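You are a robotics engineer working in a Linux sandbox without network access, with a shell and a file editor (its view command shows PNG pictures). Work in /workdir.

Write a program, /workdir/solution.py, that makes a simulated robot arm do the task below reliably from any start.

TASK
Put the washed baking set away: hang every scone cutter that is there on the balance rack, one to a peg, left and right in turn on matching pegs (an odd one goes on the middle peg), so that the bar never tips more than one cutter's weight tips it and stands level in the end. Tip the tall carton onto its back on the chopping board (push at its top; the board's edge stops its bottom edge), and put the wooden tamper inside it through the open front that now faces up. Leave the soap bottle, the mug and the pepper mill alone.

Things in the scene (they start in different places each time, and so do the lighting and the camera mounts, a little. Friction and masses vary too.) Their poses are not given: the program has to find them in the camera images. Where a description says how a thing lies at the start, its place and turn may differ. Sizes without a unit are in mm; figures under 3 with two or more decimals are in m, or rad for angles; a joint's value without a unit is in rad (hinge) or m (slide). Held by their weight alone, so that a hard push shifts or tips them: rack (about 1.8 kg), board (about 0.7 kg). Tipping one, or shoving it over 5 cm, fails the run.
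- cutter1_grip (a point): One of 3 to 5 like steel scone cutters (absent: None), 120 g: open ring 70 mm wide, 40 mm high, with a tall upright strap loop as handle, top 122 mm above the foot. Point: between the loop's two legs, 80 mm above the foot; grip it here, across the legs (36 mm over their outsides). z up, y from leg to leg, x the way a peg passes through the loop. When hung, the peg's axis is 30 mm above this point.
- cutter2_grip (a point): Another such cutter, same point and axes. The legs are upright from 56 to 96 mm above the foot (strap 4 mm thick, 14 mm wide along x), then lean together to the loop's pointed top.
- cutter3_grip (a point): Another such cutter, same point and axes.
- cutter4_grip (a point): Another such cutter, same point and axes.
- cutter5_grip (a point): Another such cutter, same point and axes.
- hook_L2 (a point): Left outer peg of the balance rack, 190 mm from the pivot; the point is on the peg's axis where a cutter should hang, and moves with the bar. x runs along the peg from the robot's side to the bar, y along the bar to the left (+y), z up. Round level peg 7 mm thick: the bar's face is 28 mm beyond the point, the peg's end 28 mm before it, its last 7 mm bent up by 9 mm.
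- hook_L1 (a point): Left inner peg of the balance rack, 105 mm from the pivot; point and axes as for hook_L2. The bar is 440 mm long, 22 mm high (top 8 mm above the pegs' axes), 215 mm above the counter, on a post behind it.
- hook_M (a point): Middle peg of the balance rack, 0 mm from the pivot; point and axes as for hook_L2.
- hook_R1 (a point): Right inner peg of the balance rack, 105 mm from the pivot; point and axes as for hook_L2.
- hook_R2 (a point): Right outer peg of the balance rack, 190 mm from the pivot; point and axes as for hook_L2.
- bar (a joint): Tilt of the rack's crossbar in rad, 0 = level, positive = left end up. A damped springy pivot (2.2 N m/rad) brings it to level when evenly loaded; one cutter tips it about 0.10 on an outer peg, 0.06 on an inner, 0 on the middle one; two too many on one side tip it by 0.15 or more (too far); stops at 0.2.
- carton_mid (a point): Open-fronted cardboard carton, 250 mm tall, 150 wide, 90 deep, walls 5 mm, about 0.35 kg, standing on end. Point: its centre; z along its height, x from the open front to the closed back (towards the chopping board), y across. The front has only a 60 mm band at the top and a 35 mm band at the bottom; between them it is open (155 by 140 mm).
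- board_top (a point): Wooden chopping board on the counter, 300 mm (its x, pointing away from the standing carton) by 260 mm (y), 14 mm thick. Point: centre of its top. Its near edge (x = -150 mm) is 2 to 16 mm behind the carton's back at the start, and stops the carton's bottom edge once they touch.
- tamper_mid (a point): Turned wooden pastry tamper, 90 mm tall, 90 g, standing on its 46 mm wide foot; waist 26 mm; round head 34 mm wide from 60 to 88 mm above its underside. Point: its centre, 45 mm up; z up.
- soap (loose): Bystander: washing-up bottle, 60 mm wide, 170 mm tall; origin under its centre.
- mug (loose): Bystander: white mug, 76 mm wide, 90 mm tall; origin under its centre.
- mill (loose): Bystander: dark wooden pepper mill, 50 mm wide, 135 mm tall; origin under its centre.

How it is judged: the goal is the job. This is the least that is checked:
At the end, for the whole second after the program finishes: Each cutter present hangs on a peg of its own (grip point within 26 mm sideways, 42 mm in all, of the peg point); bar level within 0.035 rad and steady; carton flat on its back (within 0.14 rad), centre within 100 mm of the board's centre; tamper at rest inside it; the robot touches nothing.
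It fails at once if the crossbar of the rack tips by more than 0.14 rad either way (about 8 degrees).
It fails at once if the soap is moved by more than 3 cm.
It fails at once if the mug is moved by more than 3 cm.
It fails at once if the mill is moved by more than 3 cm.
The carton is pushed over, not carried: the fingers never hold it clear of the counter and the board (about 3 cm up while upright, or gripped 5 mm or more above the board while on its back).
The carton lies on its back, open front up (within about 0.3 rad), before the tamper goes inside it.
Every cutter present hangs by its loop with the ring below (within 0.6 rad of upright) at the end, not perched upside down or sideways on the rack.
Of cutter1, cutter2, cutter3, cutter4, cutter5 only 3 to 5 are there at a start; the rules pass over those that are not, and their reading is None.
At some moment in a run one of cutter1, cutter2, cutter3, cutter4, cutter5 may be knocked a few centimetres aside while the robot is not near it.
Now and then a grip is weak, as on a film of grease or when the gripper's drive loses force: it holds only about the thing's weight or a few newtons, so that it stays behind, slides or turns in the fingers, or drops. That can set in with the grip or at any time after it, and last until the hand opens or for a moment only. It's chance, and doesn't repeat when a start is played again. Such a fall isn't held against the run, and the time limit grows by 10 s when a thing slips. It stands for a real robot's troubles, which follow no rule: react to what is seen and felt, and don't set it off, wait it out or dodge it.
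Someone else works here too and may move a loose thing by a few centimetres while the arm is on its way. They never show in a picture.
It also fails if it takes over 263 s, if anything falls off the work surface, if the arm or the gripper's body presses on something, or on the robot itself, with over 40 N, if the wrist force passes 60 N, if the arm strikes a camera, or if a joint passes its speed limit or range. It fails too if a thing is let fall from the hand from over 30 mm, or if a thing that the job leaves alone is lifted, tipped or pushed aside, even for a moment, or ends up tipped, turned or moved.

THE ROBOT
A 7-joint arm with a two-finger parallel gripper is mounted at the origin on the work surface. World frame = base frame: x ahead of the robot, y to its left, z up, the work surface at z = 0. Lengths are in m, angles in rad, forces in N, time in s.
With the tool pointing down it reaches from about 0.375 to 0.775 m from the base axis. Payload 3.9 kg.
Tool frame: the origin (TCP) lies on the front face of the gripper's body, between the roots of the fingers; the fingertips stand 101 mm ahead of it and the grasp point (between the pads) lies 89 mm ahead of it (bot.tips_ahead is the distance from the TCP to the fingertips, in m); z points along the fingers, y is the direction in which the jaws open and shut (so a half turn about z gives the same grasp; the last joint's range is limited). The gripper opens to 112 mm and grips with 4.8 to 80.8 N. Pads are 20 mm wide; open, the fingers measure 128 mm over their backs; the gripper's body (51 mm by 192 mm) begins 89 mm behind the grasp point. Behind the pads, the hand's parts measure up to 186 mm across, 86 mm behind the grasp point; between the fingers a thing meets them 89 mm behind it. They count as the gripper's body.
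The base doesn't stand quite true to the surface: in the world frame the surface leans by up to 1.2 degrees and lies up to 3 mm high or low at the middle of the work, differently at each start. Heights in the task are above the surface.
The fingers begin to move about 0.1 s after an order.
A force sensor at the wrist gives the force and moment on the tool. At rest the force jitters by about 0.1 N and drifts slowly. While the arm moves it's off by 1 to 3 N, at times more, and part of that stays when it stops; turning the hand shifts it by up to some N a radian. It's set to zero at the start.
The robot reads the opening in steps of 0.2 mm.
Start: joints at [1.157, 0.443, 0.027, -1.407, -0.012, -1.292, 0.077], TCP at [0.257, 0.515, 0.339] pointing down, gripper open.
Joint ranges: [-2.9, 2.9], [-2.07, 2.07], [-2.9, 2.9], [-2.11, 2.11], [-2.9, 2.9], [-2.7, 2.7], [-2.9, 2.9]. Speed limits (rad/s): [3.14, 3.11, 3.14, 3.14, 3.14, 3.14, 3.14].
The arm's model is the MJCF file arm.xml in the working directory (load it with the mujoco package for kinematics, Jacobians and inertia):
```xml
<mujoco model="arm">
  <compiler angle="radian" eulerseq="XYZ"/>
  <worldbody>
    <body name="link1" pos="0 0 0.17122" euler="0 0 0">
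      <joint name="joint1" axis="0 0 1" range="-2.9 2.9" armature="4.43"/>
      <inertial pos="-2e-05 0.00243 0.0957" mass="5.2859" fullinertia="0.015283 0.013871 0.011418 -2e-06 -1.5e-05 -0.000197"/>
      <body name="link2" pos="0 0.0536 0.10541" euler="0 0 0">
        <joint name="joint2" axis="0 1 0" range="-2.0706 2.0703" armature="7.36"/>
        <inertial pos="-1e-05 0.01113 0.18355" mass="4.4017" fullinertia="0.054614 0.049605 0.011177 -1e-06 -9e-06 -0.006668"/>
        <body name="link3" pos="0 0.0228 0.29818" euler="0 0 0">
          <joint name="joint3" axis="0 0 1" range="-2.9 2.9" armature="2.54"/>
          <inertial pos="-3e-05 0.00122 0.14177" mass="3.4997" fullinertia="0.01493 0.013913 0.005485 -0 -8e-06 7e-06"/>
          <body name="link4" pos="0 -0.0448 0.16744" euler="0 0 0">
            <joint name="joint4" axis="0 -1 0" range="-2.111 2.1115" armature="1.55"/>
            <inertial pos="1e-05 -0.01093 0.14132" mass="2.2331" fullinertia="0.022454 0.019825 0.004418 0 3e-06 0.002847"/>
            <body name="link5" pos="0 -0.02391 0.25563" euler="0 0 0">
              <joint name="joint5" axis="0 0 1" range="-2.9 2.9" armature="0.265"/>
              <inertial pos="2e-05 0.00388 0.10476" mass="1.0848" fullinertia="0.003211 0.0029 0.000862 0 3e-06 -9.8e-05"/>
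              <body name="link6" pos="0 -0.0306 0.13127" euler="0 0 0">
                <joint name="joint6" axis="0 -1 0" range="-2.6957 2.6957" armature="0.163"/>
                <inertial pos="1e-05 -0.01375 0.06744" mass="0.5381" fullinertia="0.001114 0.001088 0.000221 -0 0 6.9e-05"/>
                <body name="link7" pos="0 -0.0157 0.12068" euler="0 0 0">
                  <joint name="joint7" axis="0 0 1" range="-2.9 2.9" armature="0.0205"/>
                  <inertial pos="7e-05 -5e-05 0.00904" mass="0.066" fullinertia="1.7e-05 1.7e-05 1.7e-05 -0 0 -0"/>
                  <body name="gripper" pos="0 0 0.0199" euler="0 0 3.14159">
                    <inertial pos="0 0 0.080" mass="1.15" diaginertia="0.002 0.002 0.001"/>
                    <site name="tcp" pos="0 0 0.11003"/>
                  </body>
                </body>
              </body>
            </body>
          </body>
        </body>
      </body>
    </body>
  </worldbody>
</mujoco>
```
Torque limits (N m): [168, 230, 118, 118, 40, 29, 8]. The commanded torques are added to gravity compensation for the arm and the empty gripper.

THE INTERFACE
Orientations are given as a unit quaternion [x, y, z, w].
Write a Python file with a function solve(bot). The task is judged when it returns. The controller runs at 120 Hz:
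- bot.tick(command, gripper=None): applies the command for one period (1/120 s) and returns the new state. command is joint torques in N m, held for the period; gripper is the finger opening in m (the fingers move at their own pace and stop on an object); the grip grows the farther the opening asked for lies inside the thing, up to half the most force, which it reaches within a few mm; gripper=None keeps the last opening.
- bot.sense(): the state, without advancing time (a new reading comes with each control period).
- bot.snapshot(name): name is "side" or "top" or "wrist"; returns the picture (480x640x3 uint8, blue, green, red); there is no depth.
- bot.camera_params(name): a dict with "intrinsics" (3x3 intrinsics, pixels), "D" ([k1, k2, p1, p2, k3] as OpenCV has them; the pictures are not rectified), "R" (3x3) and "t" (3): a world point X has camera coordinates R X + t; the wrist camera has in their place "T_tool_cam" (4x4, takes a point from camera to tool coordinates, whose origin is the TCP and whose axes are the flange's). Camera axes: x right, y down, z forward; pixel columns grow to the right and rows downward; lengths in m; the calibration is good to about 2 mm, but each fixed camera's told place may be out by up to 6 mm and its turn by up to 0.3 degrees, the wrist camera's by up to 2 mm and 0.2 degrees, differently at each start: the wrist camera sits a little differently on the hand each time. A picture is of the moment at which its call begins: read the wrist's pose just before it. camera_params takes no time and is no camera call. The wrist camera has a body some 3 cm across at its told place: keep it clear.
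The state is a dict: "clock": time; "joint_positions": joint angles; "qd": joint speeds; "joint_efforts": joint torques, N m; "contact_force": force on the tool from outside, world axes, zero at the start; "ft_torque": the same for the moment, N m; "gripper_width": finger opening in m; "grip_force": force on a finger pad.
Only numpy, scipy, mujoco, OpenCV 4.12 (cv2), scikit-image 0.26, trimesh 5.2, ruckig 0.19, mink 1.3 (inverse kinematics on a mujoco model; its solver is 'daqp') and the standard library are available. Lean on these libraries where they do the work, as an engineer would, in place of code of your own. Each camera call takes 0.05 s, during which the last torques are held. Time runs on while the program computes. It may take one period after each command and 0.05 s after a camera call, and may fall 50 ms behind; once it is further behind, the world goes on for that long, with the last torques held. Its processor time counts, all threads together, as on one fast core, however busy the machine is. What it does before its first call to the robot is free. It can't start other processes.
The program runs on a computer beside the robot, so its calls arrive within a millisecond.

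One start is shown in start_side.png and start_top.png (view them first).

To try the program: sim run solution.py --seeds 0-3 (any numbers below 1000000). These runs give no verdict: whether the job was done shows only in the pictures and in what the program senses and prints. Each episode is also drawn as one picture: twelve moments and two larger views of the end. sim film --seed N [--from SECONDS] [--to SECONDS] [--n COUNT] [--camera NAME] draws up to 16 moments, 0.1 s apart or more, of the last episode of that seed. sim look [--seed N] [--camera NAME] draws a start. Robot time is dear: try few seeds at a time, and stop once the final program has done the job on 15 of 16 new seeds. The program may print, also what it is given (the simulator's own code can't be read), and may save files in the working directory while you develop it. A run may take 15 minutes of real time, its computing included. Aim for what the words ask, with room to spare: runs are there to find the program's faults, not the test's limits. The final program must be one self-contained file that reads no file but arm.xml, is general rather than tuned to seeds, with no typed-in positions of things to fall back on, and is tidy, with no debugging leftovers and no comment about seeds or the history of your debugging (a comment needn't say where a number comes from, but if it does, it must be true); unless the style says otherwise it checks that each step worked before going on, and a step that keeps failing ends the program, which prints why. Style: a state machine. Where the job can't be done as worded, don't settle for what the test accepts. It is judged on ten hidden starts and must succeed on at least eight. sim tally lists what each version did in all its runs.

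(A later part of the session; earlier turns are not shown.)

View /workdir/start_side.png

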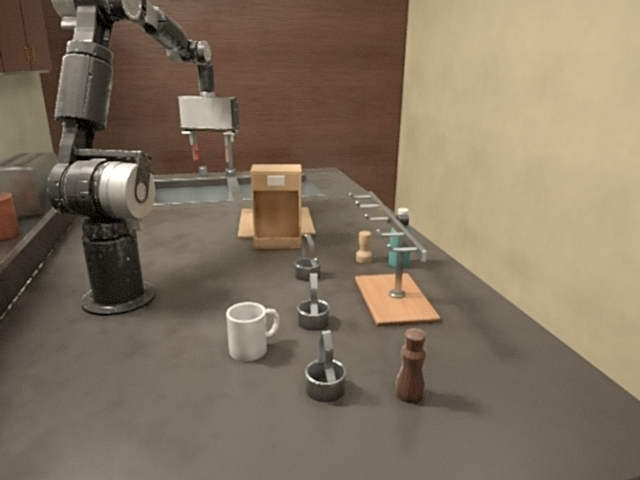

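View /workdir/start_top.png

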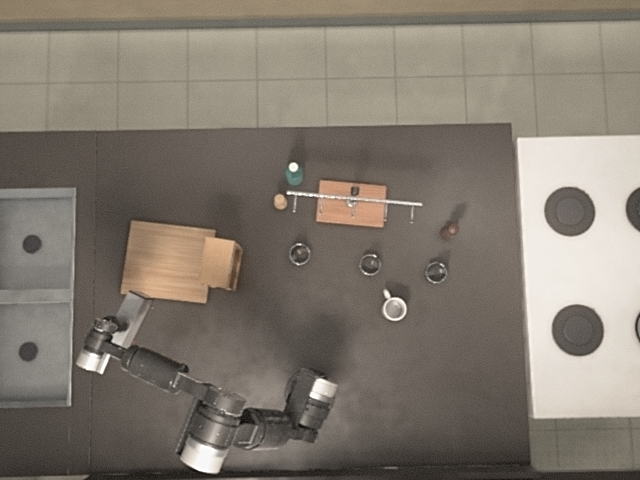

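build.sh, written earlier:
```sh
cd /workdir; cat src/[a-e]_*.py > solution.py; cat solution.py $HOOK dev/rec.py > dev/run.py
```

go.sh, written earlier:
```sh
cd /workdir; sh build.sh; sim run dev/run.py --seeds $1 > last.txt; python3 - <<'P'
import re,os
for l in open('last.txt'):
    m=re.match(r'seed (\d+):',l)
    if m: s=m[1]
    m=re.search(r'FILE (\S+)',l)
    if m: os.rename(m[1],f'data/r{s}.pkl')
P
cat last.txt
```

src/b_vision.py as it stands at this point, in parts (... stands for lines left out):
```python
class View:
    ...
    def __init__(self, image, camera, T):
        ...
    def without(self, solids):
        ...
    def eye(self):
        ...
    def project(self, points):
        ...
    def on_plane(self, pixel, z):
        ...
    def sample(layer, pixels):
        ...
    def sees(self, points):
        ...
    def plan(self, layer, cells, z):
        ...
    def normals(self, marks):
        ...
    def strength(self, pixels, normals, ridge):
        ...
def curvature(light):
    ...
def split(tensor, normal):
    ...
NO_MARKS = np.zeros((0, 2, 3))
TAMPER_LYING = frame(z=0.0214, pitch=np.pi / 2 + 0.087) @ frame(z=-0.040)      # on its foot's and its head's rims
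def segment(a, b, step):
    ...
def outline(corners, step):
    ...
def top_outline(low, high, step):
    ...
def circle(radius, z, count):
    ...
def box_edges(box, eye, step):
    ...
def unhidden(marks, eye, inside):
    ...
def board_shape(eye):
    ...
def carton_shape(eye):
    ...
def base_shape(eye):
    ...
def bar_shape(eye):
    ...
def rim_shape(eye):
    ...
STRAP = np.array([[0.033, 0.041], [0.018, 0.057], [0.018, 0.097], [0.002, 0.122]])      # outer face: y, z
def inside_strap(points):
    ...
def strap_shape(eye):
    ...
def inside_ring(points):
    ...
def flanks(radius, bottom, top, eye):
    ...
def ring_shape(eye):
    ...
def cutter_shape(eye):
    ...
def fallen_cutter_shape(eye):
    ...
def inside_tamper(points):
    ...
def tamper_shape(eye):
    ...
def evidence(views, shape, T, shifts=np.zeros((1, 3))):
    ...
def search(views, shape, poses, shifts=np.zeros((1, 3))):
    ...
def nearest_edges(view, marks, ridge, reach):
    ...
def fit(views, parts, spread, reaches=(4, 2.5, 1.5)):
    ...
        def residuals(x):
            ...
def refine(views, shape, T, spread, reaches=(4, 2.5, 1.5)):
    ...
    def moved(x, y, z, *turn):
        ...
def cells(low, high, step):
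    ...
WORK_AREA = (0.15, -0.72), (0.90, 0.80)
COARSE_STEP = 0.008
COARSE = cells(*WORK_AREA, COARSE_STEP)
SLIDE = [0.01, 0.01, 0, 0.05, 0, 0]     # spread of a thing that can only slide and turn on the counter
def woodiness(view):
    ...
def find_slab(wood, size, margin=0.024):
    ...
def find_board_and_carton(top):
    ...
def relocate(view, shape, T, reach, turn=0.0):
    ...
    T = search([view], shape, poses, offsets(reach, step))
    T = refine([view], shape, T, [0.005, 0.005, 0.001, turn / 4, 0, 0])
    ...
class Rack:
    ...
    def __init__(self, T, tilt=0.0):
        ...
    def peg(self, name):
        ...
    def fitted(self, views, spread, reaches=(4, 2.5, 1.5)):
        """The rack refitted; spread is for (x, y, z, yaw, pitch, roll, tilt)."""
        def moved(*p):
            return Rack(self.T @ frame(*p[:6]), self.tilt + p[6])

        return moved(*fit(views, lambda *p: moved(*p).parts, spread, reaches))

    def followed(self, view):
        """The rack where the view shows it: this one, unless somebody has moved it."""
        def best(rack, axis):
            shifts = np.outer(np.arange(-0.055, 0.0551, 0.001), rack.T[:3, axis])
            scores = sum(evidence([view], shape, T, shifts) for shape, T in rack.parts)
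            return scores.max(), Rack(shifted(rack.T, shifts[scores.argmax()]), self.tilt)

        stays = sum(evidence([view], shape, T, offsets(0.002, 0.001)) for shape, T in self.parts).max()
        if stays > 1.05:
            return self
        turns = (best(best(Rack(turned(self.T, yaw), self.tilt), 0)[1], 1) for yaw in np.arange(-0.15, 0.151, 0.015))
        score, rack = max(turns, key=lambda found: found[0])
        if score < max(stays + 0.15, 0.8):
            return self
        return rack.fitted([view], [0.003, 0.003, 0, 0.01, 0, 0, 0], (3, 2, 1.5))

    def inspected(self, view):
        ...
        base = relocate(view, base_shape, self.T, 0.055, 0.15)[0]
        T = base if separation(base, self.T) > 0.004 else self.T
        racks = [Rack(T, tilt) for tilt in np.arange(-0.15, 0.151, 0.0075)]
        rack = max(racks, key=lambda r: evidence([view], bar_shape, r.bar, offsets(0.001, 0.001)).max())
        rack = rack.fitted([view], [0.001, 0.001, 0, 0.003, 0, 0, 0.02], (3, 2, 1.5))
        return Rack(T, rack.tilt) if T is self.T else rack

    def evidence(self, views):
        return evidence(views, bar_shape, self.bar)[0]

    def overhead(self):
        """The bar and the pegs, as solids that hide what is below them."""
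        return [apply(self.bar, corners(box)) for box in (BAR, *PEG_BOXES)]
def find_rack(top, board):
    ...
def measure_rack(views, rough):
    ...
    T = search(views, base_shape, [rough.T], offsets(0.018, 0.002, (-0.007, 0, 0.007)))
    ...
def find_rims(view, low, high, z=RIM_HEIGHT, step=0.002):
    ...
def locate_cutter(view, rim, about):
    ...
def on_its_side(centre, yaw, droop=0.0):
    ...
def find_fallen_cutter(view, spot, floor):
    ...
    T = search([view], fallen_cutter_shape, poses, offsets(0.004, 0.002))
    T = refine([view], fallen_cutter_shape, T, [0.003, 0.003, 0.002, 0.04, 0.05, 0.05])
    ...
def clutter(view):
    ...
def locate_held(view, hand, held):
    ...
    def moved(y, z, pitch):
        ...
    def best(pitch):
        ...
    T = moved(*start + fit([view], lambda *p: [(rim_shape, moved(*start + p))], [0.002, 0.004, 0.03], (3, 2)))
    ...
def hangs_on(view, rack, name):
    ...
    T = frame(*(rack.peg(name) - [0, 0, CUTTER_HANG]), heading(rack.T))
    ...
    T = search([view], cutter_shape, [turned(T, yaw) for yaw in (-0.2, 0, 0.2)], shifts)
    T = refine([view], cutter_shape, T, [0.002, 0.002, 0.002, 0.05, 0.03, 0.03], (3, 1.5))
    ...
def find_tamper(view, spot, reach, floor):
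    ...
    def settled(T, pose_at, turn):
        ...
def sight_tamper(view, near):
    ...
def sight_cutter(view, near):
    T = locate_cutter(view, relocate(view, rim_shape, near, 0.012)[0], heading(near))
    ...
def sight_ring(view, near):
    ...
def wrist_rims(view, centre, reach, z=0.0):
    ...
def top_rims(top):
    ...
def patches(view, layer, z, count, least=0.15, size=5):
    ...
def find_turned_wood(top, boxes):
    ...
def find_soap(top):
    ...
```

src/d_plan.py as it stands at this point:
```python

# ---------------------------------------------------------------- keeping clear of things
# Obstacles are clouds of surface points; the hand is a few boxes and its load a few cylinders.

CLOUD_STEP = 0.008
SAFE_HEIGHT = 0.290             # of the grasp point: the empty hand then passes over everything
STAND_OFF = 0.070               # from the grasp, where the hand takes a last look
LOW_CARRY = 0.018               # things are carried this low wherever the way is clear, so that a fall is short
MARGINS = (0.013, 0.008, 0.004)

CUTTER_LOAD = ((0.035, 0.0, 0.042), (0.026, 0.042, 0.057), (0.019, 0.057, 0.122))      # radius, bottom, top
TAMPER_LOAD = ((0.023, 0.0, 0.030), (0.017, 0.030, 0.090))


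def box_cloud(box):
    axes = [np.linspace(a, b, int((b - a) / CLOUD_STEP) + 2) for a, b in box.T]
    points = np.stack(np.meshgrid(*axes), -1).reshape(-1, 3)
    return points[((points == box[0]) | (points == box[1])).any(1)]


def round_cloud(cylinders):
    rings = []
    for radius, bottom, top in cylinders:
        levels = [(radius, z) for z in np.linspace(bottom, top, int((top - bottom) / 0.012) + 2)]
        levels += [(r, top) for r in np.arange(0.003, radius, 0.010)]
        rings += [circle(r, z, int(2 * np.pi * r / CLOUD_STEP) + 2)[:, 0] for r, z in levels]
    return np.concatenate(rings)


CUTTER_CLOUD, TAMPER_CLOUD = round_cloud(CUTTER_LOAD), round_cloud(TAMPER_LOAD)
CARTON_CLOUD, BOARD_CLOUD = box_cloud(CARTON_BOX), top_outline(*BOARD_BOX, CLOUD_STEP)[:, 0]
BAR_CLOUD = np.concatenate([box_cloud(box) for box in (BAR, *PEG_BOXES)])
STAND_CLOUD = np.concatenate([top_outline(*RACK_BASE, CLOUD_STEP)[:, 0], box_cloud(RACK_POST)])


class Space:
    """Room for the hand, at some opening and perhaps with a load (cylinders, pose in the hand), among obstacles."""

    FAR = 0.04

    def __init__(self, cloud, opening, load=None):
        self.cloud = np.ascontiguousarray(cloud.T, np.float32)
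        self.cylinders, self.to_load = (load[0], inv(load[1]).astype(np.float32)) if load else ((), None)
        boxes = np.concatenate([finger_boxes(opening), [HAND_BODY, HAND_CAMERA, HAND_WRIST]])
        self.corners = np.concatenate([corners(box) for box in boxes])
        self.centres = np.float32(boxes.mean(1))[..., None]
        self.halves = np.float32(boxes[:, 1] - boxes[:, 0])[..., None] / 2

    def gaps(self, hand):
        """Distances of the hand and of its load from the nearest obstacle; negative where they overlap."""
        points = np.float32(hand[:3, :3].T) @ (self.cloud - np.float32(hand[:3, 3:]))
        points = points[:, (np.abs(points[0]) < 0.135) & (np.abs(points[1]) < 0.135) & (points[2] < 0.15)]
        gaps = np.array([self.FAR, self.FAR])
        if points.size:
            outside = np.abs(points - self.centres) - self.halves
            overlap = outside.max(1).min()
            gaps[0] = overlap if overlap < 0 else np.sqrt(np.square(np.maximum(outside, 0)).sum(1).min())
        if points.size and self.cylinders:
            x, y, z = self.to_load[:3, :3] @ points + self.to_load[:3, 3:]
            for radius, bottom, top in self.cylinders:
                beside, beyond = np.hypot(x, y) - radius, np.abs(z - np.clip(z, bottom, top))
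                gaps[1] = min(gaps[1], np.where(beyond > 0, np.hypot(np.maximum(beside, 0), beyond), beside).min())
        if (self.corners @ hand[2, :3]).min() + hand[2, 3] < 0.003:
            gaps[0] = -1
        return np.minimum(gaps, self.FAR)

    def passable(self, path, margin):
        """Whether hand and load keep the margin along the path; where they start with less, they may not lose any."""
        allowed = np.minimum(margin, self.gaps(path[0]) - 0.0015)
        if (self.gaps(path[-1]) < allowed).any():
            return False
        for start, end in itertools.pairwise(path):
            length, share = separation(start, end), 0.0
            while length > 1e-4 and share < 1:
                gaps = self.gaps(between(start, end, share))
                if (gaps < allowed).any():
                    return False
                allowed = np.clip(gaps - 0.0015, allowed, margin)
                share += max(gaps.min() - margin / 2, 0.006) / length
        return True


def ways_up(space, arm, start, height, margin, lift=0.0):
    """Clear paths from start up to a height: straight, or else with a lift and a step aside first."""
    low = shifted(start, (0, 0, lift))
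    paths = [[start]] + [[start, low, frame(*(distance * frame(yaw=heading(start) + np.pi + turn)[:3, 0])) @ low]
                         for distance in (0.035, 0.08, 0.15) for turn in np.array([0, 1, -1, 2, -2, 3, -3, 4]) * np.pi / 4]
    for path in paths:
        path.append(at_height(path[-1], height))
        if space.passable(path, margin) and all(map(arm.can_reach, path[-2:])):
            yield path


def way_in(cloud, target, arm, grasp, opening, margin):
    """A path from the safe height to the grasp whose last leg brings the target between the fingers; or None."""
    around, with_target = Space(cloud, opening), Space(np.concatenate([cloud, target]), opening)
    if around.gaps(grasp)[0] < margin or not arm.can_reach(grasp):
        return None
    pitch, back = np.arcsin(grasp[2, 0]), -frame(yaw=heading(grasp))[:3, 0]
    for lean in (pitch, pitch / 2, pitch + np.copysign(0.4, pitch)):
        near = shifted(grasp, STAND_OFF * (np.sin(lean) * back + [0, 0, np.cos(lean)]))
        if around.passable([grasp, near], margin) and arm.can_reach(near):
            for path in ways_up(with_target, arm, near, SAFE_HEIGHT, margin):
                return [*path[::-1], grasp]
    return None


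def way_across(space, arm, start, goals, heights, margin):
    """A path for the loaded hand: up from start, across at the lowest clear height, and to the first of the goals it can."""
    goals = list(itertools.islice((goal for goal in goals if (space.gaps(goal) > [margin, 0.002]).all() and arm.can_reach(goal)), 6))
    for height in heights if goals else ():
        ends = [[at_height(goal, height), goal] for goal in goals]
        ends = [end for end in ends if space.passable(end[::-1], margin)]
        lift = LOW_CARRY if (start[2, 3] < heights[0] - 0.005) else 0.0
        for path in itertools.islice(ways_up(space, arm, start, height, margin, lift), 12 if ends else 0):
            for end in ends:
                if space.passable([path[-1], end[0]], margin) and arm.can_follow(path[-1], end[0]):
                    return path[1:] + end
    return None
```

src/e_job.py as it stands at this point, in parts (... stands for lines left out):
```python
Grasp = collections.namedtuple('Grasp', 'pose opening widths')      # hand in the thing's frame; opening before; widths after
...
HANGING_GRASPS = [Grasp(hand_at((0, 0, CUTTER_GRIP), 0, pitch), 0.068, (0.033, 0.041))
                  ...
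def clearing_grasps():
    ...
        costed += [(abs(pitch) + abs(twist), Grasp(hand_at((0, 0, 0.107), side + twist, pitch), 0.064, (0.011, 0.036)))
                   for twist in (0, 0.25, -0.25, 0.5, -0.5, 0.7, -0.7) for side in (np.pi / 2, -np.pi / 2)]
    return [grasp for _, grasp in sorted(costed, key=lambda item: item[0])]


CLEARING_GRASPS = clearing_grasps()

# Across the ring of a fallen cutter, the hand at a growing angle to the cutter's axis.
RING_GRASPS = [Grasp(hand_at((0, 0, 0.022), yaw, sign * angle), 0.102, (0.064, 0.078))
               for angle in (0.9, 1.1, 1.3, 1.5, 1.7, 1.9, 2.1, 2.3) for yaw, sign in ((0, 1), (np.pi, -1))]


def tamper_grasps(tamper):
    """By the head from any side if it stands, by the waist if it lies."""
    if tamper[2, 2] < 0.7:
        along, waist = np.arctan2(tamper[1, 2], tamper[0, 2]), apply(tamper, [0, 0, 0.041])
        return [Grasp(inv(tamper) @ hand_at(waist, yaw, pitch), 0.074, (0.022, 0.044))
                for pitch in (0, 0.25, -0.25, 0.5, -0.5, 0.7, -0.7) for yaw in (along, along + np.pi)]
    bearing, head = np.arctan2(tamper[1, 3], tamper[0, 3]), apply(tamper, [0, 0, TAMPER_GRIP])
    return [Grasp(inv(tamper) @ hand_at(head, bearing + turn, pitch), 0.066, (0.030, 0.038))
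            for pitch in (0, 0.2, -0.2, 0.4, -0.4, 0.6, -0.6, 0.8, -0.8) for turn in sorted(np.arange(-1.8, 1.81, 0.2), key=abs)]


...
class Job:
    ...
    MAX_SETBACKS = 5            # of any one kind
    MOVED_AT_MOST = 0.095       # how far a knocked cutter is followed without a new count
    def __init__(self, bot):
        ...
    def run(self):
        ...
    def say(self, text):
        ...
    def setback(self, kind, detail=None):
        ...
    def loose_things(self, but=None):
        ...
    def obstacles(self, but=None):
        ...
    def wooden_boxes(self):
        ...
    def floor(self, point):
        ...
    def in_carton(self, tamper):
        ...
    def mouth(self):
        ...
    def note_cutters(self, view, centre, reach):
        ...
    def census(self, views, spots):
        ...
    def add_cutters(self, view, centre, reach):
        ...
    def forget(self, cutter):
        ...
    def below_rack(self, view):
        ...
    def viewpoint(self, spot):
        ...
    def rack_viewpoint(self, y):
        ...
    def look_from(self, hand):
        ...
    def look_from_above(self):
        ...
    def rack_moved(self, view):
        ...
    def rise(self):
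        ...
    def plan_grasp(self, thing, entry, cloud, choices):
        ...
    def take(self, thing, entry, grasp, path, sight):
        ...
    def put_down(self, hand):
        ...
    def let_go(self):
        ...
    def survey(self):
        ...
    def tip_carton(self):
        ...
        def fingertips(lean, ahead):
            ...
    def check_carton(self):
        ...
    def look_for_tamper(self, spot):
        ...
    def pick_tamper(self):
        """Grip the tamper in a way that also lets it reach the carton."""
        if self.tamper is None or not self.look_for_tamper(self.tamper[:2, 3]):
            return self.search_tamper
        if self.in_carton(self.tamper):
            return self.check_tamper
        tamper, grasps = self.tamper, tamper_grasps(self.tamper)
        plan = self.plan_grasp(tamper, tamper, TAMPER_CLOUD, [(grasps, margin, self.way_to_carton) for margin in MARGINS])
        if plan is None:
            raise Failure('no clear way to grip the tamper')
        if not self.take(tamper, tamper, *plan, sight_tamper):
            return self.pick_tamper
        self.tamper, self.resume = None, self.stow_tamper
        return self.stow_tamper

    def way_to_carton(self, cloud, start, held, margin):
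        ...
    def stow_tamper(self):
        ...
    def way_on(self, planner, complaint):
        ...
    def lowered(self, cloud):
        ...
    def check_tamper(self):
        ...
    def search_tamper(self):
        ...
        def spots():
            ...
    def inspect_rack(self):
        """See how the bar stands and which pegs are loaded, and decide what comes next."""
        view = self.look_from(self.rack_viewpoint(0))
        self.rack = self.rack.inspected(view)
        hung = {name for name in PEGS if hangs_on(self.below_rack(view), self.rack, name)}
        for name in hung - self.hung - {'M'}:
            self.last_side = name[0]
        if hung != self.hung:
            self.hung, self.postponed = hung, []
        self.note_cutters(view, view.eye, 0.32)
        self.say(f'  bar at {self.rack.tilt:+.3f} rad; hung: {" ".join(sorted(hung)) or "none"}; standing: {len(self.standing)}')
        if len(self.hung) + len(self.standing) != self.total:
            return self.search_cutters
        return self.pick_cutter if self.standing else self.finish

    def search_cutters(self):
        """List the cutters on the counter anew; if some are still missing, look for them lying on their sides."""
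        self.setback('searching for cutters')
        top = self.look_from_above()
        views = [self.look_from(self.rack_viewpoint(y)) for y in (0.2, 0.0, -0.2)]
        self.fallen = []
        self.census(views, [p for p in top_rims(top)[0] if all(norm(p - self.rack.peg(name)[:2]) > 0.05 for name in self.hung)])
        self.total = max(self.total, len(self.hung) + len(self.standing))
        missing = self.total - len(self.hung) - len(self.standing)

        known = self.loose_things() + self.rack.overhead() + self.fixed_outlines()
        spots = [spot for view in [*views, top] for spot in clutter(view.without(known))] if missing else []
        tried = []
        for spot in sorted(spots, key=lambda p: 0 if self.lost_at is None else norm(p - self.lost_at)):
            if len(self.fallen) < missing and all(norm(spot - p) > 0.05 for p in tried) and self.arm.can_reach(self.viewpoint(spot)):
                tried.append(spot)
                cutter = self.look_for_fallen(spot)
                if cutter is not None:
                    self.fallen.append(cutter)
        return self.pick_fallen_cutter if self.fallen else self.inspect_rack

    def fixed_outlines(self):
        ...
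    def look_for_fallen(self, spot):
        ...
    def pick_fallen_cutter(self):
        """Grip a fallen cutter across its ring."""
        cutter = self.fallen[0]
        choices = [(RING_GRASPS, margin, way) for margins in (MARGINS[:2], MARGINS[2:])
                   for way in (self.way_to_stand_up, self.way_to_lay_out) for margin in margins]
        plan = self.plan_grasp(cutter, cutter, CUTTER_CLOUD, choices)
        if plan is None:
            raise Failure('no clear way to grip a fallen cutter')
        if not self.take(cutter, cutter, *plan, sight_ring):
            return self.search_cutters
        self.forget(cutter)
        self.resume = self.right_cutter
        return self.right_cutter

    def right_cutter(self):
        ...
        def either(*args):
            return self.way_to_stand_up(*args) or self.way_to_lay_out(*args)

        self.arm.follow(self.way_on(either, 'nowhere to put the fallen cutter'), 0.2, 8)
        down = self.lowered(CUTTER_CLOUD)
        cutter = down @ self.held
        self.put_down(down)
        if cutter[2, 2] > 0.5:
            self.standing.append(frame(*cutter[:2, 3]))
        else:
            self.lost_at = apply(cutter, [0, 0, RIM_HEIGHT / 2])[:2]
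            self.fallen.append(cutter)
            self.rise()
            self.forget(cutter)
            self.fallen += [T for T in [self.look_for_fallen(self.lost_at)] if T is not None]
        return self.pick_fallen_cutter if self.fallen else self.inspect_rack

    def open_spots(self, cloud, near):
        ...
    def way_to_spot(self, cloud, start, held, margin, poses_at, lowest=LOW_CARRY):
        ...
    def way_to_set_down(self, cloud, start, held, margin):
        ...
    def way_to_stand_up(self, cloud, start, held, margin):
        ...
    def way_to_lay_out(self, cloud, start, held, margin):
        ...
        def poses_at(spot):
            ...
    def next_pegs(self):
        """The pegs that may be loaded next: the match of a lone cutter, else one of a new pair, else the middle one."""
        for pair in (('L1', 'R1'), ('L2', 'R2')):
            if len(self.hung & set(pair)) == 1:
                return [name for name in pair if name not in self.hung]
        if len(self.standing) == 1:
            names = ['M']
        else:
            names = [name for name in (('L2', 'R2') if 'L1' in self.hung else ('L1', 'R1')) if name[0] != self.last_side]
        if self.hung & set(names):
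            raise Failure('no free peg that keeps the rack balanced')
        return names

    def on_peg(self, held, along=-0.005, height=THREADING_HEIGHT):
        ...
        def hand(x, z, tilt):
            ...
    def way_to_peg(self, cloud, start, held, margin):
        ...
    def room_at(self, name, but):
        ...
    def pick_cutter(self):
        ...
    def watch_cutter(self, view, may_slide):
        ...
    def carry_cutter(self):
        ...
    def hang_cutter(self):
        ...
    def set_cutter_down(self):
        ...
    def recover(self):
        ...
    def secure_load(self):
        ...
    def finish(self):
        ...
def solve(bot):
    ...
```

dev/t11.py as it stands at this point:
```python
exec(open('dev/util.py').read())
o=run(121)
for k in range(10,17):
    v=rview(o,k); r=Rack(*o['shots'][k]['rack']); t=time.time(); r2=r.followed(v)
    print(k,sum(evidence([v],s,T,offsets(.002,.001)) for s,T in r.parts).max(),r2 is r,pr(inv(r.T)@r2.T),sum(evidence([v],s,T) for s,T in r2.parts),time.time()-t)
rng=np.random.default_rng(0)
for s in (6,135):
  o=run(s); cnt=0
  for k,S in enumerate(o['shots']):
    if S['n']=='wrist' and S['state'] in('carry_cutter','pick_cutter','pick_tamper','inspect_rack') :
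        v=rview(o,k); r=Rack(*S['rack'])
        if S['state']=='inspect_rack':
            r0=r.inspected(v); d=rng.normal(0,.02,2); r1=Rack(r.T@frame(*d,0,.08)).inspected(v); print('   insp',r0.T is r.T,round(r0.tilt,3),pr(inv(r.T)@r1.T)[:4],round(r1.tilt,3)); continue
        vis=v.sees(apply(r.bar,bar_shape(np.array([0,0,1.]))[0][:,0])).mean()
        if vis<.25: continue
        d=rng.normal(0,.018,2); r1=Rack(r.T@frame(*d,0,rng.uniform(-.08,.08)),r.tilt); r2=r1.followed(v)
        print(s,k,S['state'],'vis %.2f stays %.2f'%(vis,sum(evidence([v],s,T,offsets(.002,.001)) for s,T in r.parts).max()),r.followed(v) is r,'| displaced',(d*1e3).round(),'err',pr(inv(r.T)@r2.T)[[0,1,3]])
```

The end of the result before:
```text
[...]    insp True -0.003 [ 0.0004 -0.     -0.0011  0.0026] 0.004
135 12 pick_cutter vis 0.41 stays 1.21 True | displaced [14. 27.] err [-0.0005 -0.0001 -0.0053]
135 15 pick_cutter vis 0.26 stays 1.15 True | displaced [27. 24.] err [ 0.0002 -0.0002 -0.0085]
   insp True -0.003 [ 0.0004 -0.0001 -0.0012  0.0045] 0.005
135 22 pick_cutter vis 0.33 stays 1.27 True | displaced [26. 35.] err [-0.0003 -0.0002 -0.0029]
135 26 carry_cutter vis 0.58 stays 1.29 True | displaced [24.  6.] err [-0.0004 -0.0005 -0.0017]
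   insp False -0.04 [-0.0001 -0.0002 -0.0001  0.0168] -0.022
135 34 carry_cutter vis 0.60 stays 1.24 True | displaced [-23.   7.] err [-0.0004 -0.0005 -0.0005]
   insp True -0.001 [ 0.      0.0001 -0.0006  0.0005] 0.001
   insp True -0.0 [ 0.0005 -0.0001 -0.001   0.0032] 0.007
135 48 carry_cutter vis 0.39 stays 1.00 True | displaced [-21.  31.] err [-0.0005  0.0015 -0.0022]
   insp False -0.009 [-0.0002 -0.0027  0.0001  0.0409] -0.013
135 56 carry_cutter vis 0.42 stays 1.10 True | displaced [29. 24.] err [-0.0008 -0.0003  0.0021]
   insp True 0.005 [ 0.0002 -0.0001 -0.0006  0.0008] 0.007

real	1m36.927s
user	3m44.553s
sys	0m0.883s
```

```bash
cd /workdir; python3 - <<'E'
s=open('src/b_vision.py').read()
a=s.index("    def followed"); b=s.index("    def evidence(self")
s=s[:a]+'''    def support(self, view, shifts=offsets(0.002, 0.001)):
        """Evidence for base and bar together (0 to 2) at each of the shifts."""
        return sum(evidence([view], shape, T, shifts) for shape, T in self.parts)

    def followed(self, view):
        """The rack where the view shows it: this one, unless somebody has moved it."""
        def slid(rack, axis):
            shifts = np.outer(np.arange(-0.055, 0.0551, 0.001), rack.T[:3, axis])
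            scores = rack.support(view, shifts)
            return scores.max(), Rack(shifted(rack.T, shifts[scores.argmax()]), self.tilt)

        stays = self.support(view).max()
        if stays > 1.05:
            return self
        turns = (slid(slid(Rack(turned(self.T, yaw), self.tilt), 0)[1], 1) for yaw in np.arange(-6, 7) * 0.015)
        score, rack = max(turns, key=lambda found: found[0])
        if score < max(stays + 0.15, 0.85):
            return self
        return rack.fitted([view], [0.003, 0.003, 0, 0.003, 0, 0, 0], (3, 2, 1.5))

    def tilted(self, view):
        """The rack with its bar's tilt measured, from a view of the whole bar."""
        racks = [Rack(self.T, tilt) for tilt in np.arange(-0.15, 0.151, 0.0075)]
        rack = max(racks, key=lambda r: evidence([view], bar_shape, r.bar, offsets(0.001, 0.001)).max())
        return Rack(self.T, rack.fitted([view], [0.001, 0.001, 0, 0.0001, 0, 0, 0.02], (3, 2, 1.5)).tilt)

    def inspected(self, view):
        """The rack as it is now, whether the bar has tilted or the whole has been moved."""
        rack = self.tilted(view)
        stays = rack.support(view).max()
        if stays < 1.0:
            moved = max((Rack(self.T, tilt).followed(view) for tilt in (0, 0.055, -0.055, 0.1, -0.1)),
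                        key=lambda r: r.support(view).max())
            if moved.support(view).max() > stays + 0.1:
                return moved.tilted(view)
        return rack

'''+s[b:]
open('src/b_vision.py','w').write(s)
s=open('src/d_plan.py').read()
s=s.replace('''    pitch, back = np.arcsin(grasp[2, 0]), -frame(yaw=heading(grasp))[:3, 0]
    for lean in (pitch, pitch / 2, pitch + np.copysign(0.4, pitch)):
        near = shifted(grasp, STAND_OFF * (np.sin(lean) * back + [0, 0, np.cos(lean)]))
''','''    pitch = np.arcsin(grasp[2, 0])
    for slant in (0, pitch / 2, -np.copysign(0.4, pitch)):          # along the fingers, steeper, flatter
        near = grasp @ frame(STAND_OFF * np.sin(slant), 0, -STAND_OFF * np.cos(slant))
''')
open('src/d_plan.py','w').write(s)
s=open('src/e_job.py').read()
a=s.index("# Across the ring of a fallen"); b=s.index("def tamper_grasps")
s=s[:a]+'''# Across the ring of a fallen cutter: the hand at a growing angle to the cutter's axis, then also leaning sideways.
RING_GRASPS = [Grasp(frame(yaw=aside) @ hand_at((-0.015 * abs(aside), 0, 0.022), yaw, sign * angle), 0.094, (0.064, 0.078))
               for aside in (0, 0.25, -0.25, 0.5, -0.5) for angle in (0.9, 1.1, 1.3, 1.5, 1.7, 1.9, 2.1, 2.3, 2.5)
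               for yaw, sign in ((0, 1), (np.pi, -1))]


'''+s[b:]
s=s.replace('''        if plan is None:
            raise Failure('no clear way to grip a fallen cutter')
''','''        if plan is None:
            self.setback('no clear way to grip a fallen cutter')
            if not self.standing:
                raise Failure('a fallen cutter lies where the hand cannot get at it')
            return self.pick_cutter
''')
s=s.replace('''        if len(self.hung) + len(self.standing) != self.total:
            return self.search_cutters
        return self.pick_cutter if self.standing else self.finish
''','''        if len(self.hung) + len(self.standing) + len(self.fallen) != self.total:
            return self.search_cutters
        return self.pick_fallen_cutter if self.fallen else self.pick_cutter if self.standing else self.finish
''')
s=s.replace("        if len(self.standing) == 1:\n","        if len(self.standing) + len(self.fallen) == 1:\n")
s=s.replace("        return self.pick_fallen_cutter if self.fallen else self.inspect_rack\n\n    def open_spots","        return self.pick_fallen_cutter if self.fallen else self.inspect_rack\n\n    def open_spots")
open('src/e_job.py','w').write(s)
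E
sh build.sh
cat > dev/t11.py <<'E'
exec(open('dev/util.py').read())
rng=np.random.default_rng(0)
for s in (6,135,104):
  o=run(s)
  for k,S in enumerate(o['shots']):
    if S['state']=='inspect_rack':
        v=rview(o,k); r=Rack(*S['rack']); r0=r.inspected(v); d=rng.normal(0,.02,2); r1=Rack(r.T@frame(*d,0,rng.choice([0,.05]))).inspected(v)
        print(s,r0.T is r.T,'%.2f'%r0.support(v).max(),round(r0.tilt,3),d,pr(inv(r.T)@r1.T)[:4],round(r1.tilt,3))
E
(python3 dev/t11.py > t11.txt &  for i in 100 113 126; do python3 dev/mc2.py $i $((i+13)) > mc$i.txt 2>&1 & done; wait); cat t11.txt; cat mc100.txt mc113.txt mc126.txt | cut -d'|' -f1 | grep FAIL
cat > dev/hook_drop.py <<'E'

def HOOK(j):
    # development only: let the tamper and the second cutter fall from the hand, once each
    a=j.arm; tick=a.tick; st=dict(t=False,c=False)
    def t2(q,opening=None):
        if a.gripped and j.held is not None:
            z=(a.goal@j.held)[2,3]
            if not j.stowed and not st['t'] and z>0.11: st['t']=True; st['until']=a.state['clock']+.25; opening=0.05; print('DROP tamper')
            elif j.stowed and len(j.hung)==1 and not st['c'] and z>0.125: st['c']=True; st['until']=a.state['clock']+.25; opening=0.05; print('DROP cutter')
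        if 'until' in st:
            a.wants_firm_grip=False
            if a.state['clock']>st['until']: del st['until']; opening=0.02
        tick(q,opening)
    a.tick=t2
E
HOOK=dev/hook_drop.py sh go.sh 5,120
```

```text
6 True 1.48 -0.001 [ 0.0025 -0.0026] [ 0.0025 -0.0026  0.      0.    ] -0.0
6 True 1.36 -0.055 [ 0.0021 -0.0107] [-0.      0.0001  0.      0.0005] -0.055
6 True 1.30 0.0 [0.0072 0.0261] [-0.0001  0.      0.      0.0005] 0.001
6 True 1.19 -0.1 [-0.0141 -0.0253] [ 0.     -0.0002  0.      0.0011] -0.098
6 True 1.23 0.006 [-0.0125  0.0008] [-0.      0.0004  0.     -0.0024] 0.001
6 True 1.20 0.007 [-0.0044 -0.0249] [-0.0002  0.0005  0.     -0.0046] -0.001
135 True 1.52 -0.001 [-0.0146 -0.0109] [-0.     -0.0002  0.      0.0001] -0.001
135 True 1.54 -0.004 [0.0082 0.0209] [-0.     -0.0002  0.      0.0027] -0.001
135 True 1.42 -0.058 [-0.0026  0.0273] [ 0.     -0.0001  0.      0.001 ] -0.056
135 True 1.36 -0.001 [0.007  0.0181] [-0.0001 -0.      0.      0.0015] 0.0
135 True 1.38 0.0 [ 0.0019 -0.0149] [ 0.0001 -0.0001  0.      0.0002] 0.001
135 True 1.25 -0.102 [-0.0092  0.0044] [0.     0.0001 0.     0.0021] -0.1
135 True 1.30 0.006 [-0.0202 -0.0042] [-0.0002  0.0002  0.     -0.0015] 0.003
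104 True 1.45 0.002 [0.0108 0.0043] [-0.0003  0.0002  0.      0.0002] 0.002
104 True 1.35 -0.054 [ 0.0071 -0.0131] [0.0001 0.0003 0.     0.0012] -0.052
104 True 1.35 -0.053 [0.0157 0.0299] [-0.0001  0.0002  0.      0.0003] -0.052
104 True 1.35 -0.052 [-0.0252  0.0303] [-0.0001  0.0003  0.     -0.    ] -0.052
104 True 1.35 -0.052 [0.0156 0.0053] [-0.0001  0.0002  0.     -0.0002] -0.052
104 True 1.35 -0.052 [-0.0063  0.0292] [-0.      0.0002  0.     -0.    ] -0.052
105 [  32 -170] r0.70 dir-2.0 FAIL 1.0s 
107 [  20 -149] r0.74 dir2.9 FAIL 1.1s 
109 [-154  -93] r0.54 dir1.3 FAIL 23.5s 
110 [-151  221] r0.43 dir0.0 FAIL 0.7s 
111 [-36  11] r0.60 dir-3.0 FAIL 1.3s 
111 [-61 -10] r0.59 dir1.1 FAIL 1.3s 
113 [-73  23] r0.42 dir-2.9 FAIL 1.4s 
131 [ -49 -155] r0.69 dir2.5 FAIL 1.2s 
seed 5: ran (32.13 s, 3.38 s of it while the program computed)
  peaks (forces smoothed over 0.04 s; joint_speed as a share of its limit): {'wrist_N': 3.39, 'joint_speed': 0.55}
  printed:
       0.0 s  survey
       6.2 s    3 cutters
       6.2 s  tip_carton
      13.0 s  check_carton
      14.3 s    carton on its back, 62 mm from the middle of the board
      14.3 s  pick_tamper
      20.2 s  stow_tamper
    DROP tamper
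      21.6 s    slip in stow_tamper (the fingers closed further)
      21.6 s  recover
      23.4 s  search_tamper
      23.4 s    searching for the tamper
      29.1 s  pick_tamper
      30.2 s  giving up: no clear way to grip the tamper
    FILE data/r_34807.pkl
seed 120: ran (110.18 s, 7.33 s of it while the program computed)
  peaks (forces smoothed over 0.04 s; joint_speed as a share of its limit): {'wrist_N': 22.78, 'joint_speed': 0.74}
  printed:
       0.0 s  survey
       6.3 s    3 cutters
       6.3 s  tip_carton
      13.0 s  check_carton
      14.3 s    carton on its back, 61 mm from the middle of the board
      14.3 s  pick_tamper
      20.0 s  stow_tamper
      20.2 s    slip in stow_tamper (the grip went weak)
      20.2 s  recover
      20.2 s  secure_load
      21.9 s  pick_tamper
      27.5 s  stow_tamper
    DROP tamper
      28.9 s    slip in stow_tamper (the fingers closed further)
      28.9 s  recover
      30.7 s  search_tamper
      30.7 s    searching for the tamper
      36.1 s  pick_tamper
      42.9 s  stow_tamper
      49.0 s    bump in stow_tamper (9 N on the hand)
      49.0 s  recover
      49.7 s    bump in recover (8 N on the hand)
      49.7 s  recover
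      51.6 s  search_tamper
      51.6 s    searching for the tamper
      53.3 s  pick_tamper
      54.5 s  check_tamper
      55.8 s  inspect_rack
      58.4 s    bar at +0.001 rad; hung: none; standing: 3
      58.4 s  pick_cutter
      62.8 s  carry_cutter
      65.2 s  hang_cutter
      67.8 s    load 1.04 at 4.8
      69.1 s  inspect_rack
      70.7 s    bar at -0.055 rad; hung: L1; standing: 2
      70.7 s  pick_cutter
      75.5 s  carry_cutter
    DROP cutter
      78.8 s  hang_cutter
      79.1 s    slip in hang_cutter (the fingers closed further)
      79.1 s  recover
      80.8 s  inspect_rack
      81.7 s    bar at -0.057 rad; hung: L1; standing: 2
      81.7 s  pick_cutter
      86.2 s  carry_cutter
      88.7 s  hang_cutter
      91.2 s    load 0.82 at 4.8
      92.6 s  inspect_rack
      94.1 s    bar at -0.003 rad; hung: L1 R1; standing: 1
      94.1 s  pick_cutter
      99.0 s  carry_cutter
     102.2 s  hang_cutter
     104.7 s    load 0.06 at -0.5
     106.0 s  inspect_rack
     107.5 s    bar at -0.004 rad; hung: L1 M R1; standing: 0
     107.5 s  finish
     108.8 s  done: 3 cutters hung, bar at -0.004 rad, tamper in the carton
    FILE data/r_48903.pkl
seed 5 drawn, picture: /workdir/pics/film_20_5.png
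seed 120 drawn, picture: /workdir/pics/film_20_120.png
2 run
```

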